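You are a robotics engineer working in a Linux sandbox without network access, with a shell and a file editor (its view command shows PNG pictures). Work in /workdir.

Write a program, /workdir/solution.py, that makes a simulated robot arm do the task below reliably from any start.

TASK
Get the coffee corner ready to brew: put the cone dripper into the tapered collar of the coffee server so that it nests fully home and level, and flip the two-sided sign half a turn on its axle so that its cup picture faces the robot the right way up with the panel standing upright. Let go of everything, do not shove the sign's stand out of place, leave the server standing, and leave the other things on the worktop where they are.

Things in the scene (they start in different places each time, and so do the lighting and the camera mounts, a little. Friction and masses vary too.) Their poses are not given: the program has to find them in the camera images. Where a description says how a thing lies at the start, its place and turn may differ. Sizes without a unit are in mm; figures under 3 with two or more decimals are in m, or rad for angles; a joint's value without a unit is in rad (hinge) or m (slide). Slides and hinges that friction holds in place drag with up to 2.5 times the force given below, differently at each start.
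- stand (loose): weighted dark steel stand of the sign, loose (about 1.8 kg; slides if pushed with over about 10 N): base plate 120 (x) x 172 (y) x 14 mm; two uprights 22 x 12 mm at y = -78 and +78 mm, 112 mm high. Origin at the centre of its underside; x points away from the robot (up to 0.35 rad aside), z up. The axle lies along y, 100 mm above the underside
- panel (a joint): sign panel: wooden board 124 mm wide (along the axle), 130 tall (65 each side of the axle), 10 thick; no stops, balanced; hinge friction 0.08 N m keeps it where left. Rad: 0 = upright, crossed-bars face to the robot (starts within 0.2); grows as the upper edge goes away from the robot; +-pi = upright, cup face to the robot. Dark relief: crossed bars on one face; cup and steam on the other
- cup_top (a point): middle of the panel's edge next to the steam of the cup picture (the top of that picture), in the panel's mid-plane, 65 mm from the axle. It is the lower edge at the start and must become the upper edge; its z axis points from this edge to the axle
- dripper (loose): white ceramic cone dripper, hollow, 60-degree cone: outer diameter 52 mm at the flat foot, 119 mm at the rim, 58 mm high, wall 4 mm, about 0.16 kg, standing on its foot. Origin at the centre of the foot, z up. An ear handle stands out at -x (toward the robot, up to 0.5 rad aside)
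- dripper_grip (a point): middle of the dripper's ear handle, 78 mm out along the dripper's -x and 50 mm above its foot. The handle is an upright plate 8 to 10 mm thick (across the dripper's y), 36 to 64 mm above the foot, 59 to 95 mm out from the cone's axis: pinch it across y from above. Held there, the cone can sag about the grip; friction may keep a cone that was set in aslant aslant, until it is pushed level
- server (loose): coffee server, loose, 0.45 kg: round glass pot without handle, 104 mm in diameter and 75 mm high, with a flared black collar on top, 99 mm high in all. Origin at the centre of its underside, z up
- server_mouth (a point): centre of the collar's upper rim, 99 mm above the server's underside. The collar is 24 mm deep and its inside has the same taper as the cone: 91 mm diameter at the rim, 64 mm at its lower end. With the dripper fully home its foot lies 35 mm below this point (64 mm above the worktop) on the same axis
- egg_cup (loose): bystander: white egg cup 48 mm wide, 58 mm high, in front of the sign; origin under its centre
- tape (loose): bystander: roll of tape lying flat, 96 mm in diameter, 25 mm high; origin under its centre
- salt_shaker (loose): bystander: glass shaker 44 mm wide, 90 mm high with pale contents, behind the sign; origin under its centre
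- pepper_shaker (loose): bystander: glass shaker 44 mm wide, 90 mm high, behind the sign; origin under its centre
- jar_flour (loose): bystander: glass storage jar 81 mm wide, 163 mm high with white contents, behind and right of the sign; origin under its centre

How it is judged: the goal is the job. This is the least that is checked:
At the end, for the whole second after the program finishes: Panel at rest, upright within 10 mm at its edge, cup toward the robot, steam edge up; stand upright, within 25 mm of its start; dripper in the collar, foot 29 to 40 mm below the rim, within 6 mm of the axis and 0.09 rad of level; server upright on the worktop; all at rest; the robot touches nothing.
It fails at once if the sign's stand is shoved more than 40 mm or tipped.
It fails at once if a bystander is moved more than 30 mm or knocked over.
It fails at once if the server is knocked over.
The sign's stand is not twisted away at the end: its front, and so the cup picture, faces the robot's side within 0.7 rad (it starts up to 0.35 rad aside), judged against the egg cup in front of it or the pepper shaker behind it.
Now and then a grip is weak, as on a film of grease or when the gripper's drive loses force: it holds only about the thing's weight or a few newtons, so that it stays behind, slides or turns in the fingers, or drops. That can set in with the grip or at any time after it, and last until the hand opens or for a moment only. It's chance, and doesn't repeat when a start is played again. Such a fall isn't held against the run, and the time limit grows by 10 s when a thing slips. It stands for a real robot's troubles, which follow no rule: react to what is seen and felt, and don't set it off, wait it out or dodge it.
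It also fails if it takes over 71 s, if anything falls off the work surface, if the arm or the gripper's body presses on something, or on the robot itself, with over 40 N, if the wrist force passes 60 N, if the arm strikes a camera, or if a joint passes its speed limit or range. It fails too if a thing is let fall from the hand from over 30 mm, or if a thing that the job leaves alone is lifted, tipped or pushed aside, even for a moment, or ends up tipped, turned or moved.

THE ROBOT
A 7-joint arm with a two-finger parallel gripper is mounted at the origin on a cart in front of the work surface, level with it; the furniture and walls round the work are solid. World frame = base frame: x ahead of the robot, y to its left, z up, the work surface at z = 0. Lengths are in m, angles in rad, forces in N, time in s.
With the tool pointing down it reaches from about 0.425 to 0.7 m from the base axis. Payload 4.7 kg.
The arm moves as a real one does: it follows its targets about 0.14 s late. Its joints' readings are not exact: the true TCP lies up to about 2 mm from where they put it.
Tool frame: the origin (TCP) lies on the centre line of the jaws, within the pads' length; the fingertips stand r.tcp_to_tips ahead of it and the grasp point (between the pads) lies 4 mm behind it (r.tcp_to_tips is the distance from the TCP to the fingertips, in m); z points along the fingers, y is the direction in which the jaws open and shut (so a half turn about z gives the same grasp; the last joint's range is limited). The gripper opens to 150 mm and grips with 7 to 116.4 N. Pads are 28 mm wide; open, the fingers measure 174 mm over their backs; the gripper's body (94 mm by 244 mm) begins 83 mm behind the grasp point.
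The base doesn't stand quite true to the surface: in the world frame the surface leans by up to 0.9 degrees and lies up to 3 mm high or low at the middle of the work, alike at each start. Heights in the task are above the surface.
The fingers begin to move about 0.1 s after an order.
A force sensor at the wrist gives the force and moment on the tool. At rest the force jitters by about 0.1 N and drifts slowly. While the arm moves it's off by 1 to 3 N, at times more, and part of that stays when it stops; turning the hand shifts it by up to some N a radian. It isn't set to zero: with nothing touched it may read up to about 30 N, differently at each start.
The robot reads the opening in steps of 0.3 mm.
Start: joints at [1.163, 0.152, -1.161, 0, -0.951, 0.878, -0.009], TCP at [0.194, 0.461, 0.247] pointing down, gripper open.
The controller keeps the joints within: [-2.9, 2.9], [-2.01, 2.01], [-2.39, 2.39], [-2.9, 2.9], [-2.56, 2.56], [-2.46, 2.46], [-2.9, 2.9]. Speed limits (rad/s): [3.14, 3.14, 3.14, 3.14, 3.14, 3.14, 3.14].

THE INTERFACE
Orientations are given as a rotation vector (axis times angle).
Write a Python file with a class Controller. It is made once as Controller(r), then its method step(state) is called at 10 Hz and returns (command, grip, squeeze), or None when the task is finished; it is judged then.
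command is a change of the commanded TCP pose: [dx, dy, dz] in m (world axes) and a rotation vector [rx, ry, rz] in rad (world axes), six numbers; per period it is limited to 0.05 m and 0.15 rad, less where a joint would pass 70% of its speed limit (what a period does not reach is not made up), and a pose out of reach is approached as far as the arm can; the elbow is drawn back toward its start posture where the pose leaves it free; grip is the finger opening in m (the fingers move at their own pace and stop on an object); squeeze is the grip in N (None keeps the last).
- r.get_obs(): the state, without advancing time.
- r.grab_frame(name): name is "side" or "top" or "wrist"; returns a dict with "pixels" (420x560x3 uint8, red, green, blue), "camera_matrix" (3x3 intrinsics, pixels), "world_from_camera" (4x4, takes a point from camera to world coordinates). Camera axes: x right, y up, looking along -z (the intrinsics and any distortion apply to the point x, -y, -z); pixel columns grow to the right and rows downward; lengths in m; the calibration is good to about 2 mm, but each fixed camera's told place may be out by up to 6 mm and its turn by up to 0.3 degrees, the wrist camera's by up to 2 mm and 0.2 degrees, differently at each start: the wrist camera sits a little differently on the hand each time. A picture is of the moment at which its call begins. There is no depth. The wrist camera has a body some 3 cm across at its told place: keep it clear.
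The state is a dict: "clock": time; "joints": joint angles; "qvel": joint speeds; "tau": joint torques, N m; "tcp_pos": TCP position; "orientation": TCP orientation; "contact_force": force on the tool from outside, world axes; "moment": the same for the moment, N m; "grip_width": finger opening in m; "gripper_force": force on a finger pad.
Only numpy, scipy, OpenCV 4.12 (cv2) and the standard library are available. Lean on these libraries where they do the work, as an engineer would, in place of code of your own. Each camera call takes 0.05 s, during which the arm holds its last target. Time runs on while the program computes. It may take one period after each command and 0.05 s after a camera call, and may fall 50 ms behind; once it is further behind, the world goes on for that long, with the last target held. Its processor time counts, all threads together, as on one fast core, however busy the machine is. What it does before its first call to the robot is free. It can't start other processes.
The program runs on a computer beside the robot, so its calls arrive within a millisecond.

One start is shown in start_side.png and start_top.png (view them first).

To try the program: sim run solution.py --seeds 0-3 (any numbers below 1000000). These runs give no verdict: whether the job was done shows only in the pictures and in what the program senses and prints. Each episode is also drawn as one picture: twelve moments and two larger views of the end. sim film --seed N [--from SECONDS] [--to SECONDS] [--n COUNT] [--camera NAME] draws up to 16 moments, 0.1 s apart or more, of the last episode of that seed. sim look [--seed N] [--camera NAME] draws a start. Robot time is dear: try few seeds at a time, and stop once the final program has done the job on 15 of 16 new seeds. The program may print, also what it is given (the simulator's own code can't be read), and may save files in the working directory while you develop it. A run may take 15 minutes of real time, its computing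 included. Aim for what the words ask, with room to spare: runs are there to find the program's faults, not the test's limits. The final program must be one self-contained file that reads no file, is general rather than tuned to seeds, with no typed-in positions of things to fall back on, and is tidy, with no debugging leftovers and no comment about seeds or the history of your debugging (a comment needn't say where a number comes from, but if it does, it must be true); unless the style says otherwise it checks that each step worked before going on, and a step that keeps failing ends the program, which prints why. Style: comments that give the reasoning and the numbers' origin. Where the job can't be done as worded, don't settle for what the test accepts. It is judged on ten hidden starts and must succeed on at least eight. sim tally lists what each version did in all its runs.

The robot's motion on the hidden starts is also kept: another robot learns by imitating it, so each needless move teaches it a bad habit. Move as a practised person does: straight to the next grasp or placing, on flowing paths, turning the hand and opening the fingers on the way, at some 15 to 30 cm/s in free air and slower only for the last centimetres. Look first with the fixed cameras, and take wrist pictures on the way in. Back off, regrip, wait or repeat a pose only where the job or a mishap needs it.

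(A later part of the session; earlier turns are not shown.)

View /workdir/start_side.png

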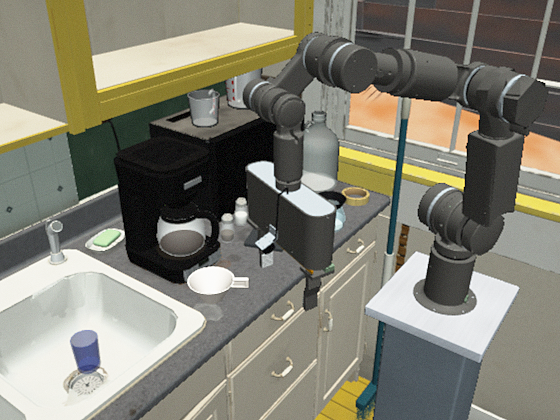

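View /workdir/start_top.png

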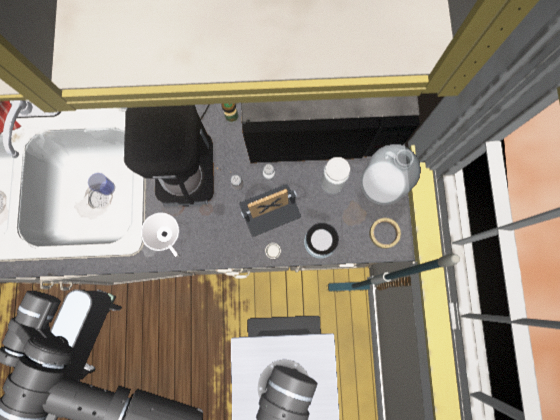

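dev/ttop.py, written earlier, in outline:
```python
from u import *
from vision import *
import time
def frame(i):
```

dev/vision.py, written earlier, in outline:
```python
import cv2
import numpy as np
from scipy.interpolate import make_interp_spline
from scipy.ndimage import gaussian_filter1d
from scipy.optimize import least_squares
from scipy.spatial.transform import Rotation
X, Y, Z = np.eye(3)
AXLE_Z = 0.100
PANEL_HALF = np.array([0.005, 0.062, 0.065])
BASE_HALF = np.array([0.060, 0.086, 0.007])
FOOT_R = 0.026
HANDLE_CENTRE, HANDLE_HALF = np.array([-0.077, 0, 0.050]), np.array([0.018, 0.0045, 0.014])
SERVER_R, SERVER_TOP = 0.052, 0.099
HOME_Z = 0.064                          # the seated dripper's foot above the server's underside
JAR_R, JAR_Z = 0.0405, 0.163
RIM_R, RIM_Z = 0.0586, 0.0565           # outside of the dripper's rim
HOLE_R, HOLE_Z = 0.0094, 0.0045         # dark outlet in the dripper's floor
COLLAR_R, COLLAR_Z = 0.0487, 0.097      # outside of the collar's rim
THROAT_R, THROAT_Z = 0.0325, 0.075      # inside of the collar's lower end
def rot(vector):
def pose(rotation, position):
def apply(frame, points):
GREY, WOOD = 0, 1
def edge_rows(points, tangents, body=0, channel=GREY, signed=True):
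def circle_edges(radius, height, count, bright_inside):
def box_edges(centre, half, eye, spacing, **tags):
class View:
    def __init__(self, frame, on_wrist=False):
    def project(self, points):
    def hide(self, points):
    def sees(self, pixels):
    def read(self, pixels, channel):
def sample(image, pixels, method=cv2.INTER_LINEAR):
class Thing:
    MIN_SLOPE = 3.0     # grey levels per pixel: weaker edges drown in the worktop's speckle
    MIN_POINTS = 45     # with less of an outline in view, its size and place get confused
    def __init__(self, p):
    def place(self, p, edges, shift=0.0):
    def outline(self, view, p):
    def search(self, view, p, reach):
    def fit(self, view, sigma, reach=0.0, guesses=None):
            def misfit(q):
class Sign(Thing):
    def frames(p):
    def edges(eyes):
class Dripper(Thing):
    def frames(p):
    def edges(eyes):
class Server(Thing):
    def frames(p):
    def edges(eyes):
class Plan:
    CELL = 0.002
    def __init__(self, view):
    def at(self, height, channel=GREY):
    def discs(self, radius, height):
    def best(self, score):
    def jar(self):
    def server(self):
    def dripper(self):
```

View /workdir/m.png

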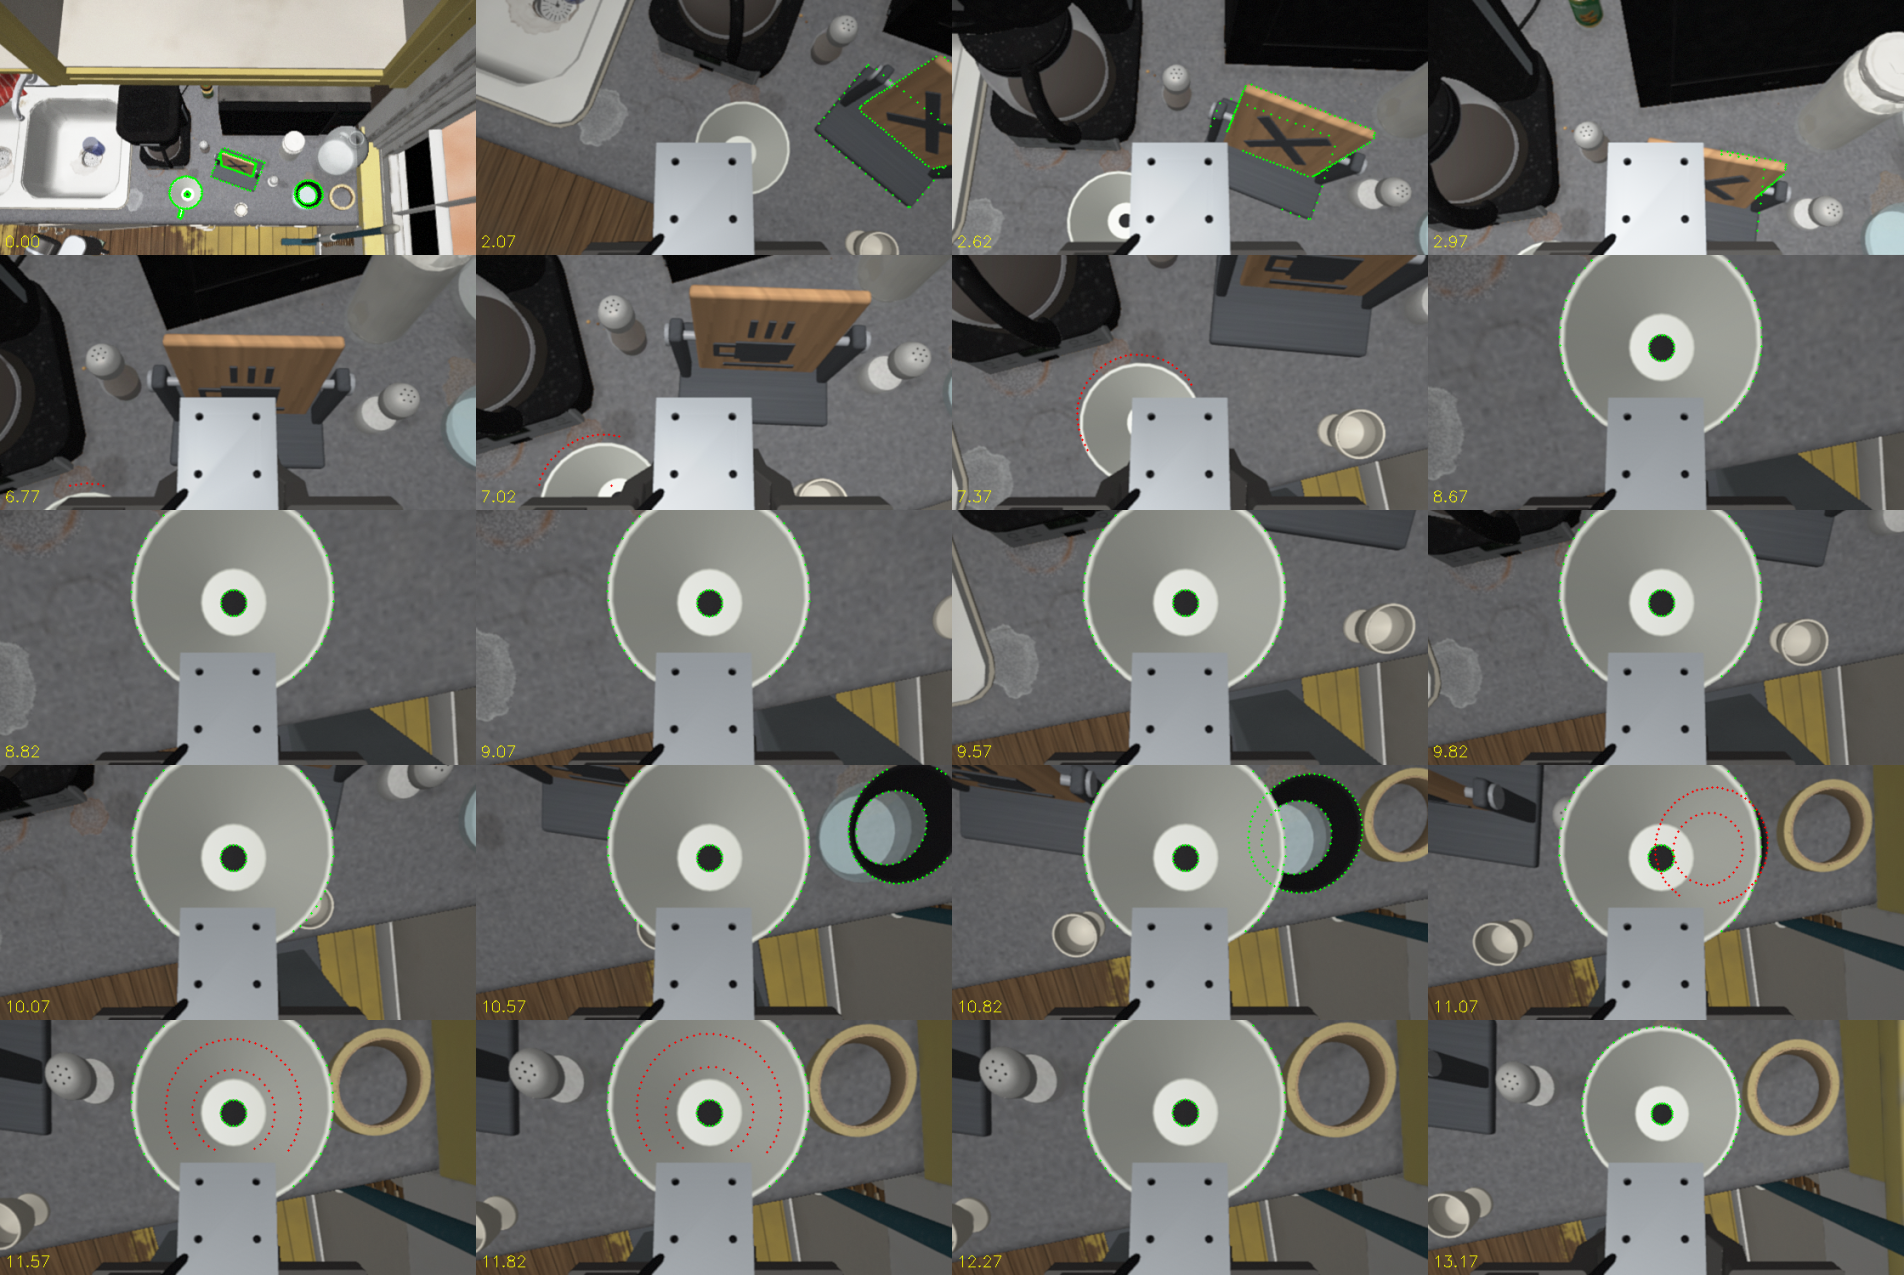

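```bash
cd /workdir/dev; cat > cal2.py <<'E'
from ttop import *
import vision
w=[f[2] for f in fr if f[0]=='wrist'];w=[w[i] for i in(10,11,13,15,16,21,22)]
L=pickle.load(open('../data/r14421461.pkl','rb'));w+=[f[2] for f in L['frames'][1:3]]
w2=[f[2] for f in L['frames'][4:7]]
for ins in ([0,0,0],[.5,.5,.5],[.8,.8,.8],[1,1,1],[.5,1,1],[.7,1.3,1]):
  for bi in (.5,1):
    ins=np.array(ins)
    Sign.edges=staticmethod(lambda e:np.vstack([box_edges(BASE_HALF[2]*Z,BASE_HALF-bi/1000,e[0],.014,signed=False),box_edges(0*Z,PANEL_HALF-ins/1000,e[1],.005,body=1,channel=WOOD)]))
    o=[]
    for f,t in [(f,-.11) for f in w]+[(f,3.1) for f in w2]:
        s=Sign([.57,.023,0,-.333,t]);s.fit(View(f,True),[.01,.01,.01,.05,.1],.004);o.append(np.r_[s.p,s.support])
    o=np.array(o);print(ins,bi,o[:9].mean(0),o[:9].std(0),o[9:,[2,4,5]].ravel())
E
python3 cal2.py
```

```text
[0 0 0] 0.5 [ 0.5692  0.023  -0.0062 -0.3336 -0.1133  0.8628] [0.0006 0.0012 0.0024 0.0035 0.0059 0.0247] [ 0.      3.1     0.4757 -0.0093  3.1098  0.7396 -0.0068  3.119   0.8264]
[0 0 0] 1 [ 0.5689  0.0231 -0.0048 -0.3334 -0.1113  0.8085] [0.0007 0.0009 0.0035 0.0037 0.007  0.0461] [-0.0051  3.0809  0.5248 -0.0092  3.1105  0.7396 -0.0071  3.1145  0.7778]
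[0.5 0.5 0.5] 0.5 [ 0.5687  0.0234 -0.0039 -0.3338 -0.1228  0.8958] [0.0006 0.0007 0.0016 0.0021 0.0032 0.0423] [-0.0046  3.0834  0.7449 -0.006   3.1076  0.7957 -0.0044  3.1123  0.8571]
[0.5 0.5 0.5] 1 [ 0.5683  0.0236 -0.0025 -0.3334 -0.1199  0.8759] [0.0005 0.0006 0.0023 0.0028 0.0047 0.0364] [ 0.      3.1     0.46   -0.006   3.1078  0.7849 -0.0043  3.1124  0.8643]
[0.8 0.8 0.8] 0.5 [ 0.5684  0.0236 -0.0026 -0.3338 -0.1287  0.8958] [0.0006 0.0006 0.0011 0.0011 0.0029 0.0439] [-0.0034  3.0818  0.7732 -0.0042  3.1055  0.8065 -0.003   3.1086  0.8643]
[0.8 0.8 0.8] 1 [ 0.5681  0.0238 -0.0012 -0.3336 -0.1257  0.8925] [0.0004 0.0005 0.0017 0.0019 0.0027 0.0432] [-0.0033  3.0833  0.7938 -0.0041  3.1053  0.8298 -0.0028  3.1089  0.8571]
[1 1 1] 0.5 [ 0.5682  0.0238 -0.0016 -0.334  -0.1325  0.8994] [0.0006 0.0006 0.001  0.001  0.004  0.0444] [-0.0026  3.08    0.7732 -0.003   3.1037  0.8065 -0.0021  3.1063  0.8643]
[1 1 1] 1 [ 0.5679  0.024  -0.0003 -0.3337 -0.1297  0.8947] [0.0004 0.0005 0.0013 0.0013 0.0028 0.0439] [-0.0026  3.0812  0.7938 -0.0029  3.1046  0.828  -0.0018  3.1066  0.8714]
[0.5 1.  1. ] 0.5 [ 0.5684  0.0237 -0.0024 -0.3339 -0.1255  0.8997] [0.0006 0.0006 0.0011 0.0014 0.0035 0.0436] [-0.0037  3.081   0.7526 -0.0041  3.1075  0.7849 -0.0027  3.1124  0.8714]
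[0.5 1.  1. ] 1 [ 0.568   0.0239 -0.001  -0.3337 -0.1225  0.89  ] [0.0004 0.0006 0.0016 0.0022 0.0029 0.0449] [-0.0036  3.0821  0.7526 -0.0041  3.1077  0.8065 -0.0023  3.1132  0.8643]
[0.7 1.3 1. ] 0.5 [ 0.5681  0.0239 -0.0012 -0.3341 -0.1281  0.8996] [0.0006 0.0006 0.001  0.0013 0.005  0.0443] [-0.0028  3.0812  0.6224 -0.0027  3.1081  0.8065 -0.0016  3.1119  0.8643]
[0.7 1.3 1. ] 1 [ 0.5678  0.0241  0.0001 -0.3339 -0.1251  0.8939] [0.0004 0.0007 0.0011 0.0012 0.0038 0.0448] [ 0.      3.1     0.1313 -0.0026  3.1083  0.8172 -0.0013  3.1124  0.8714]
```

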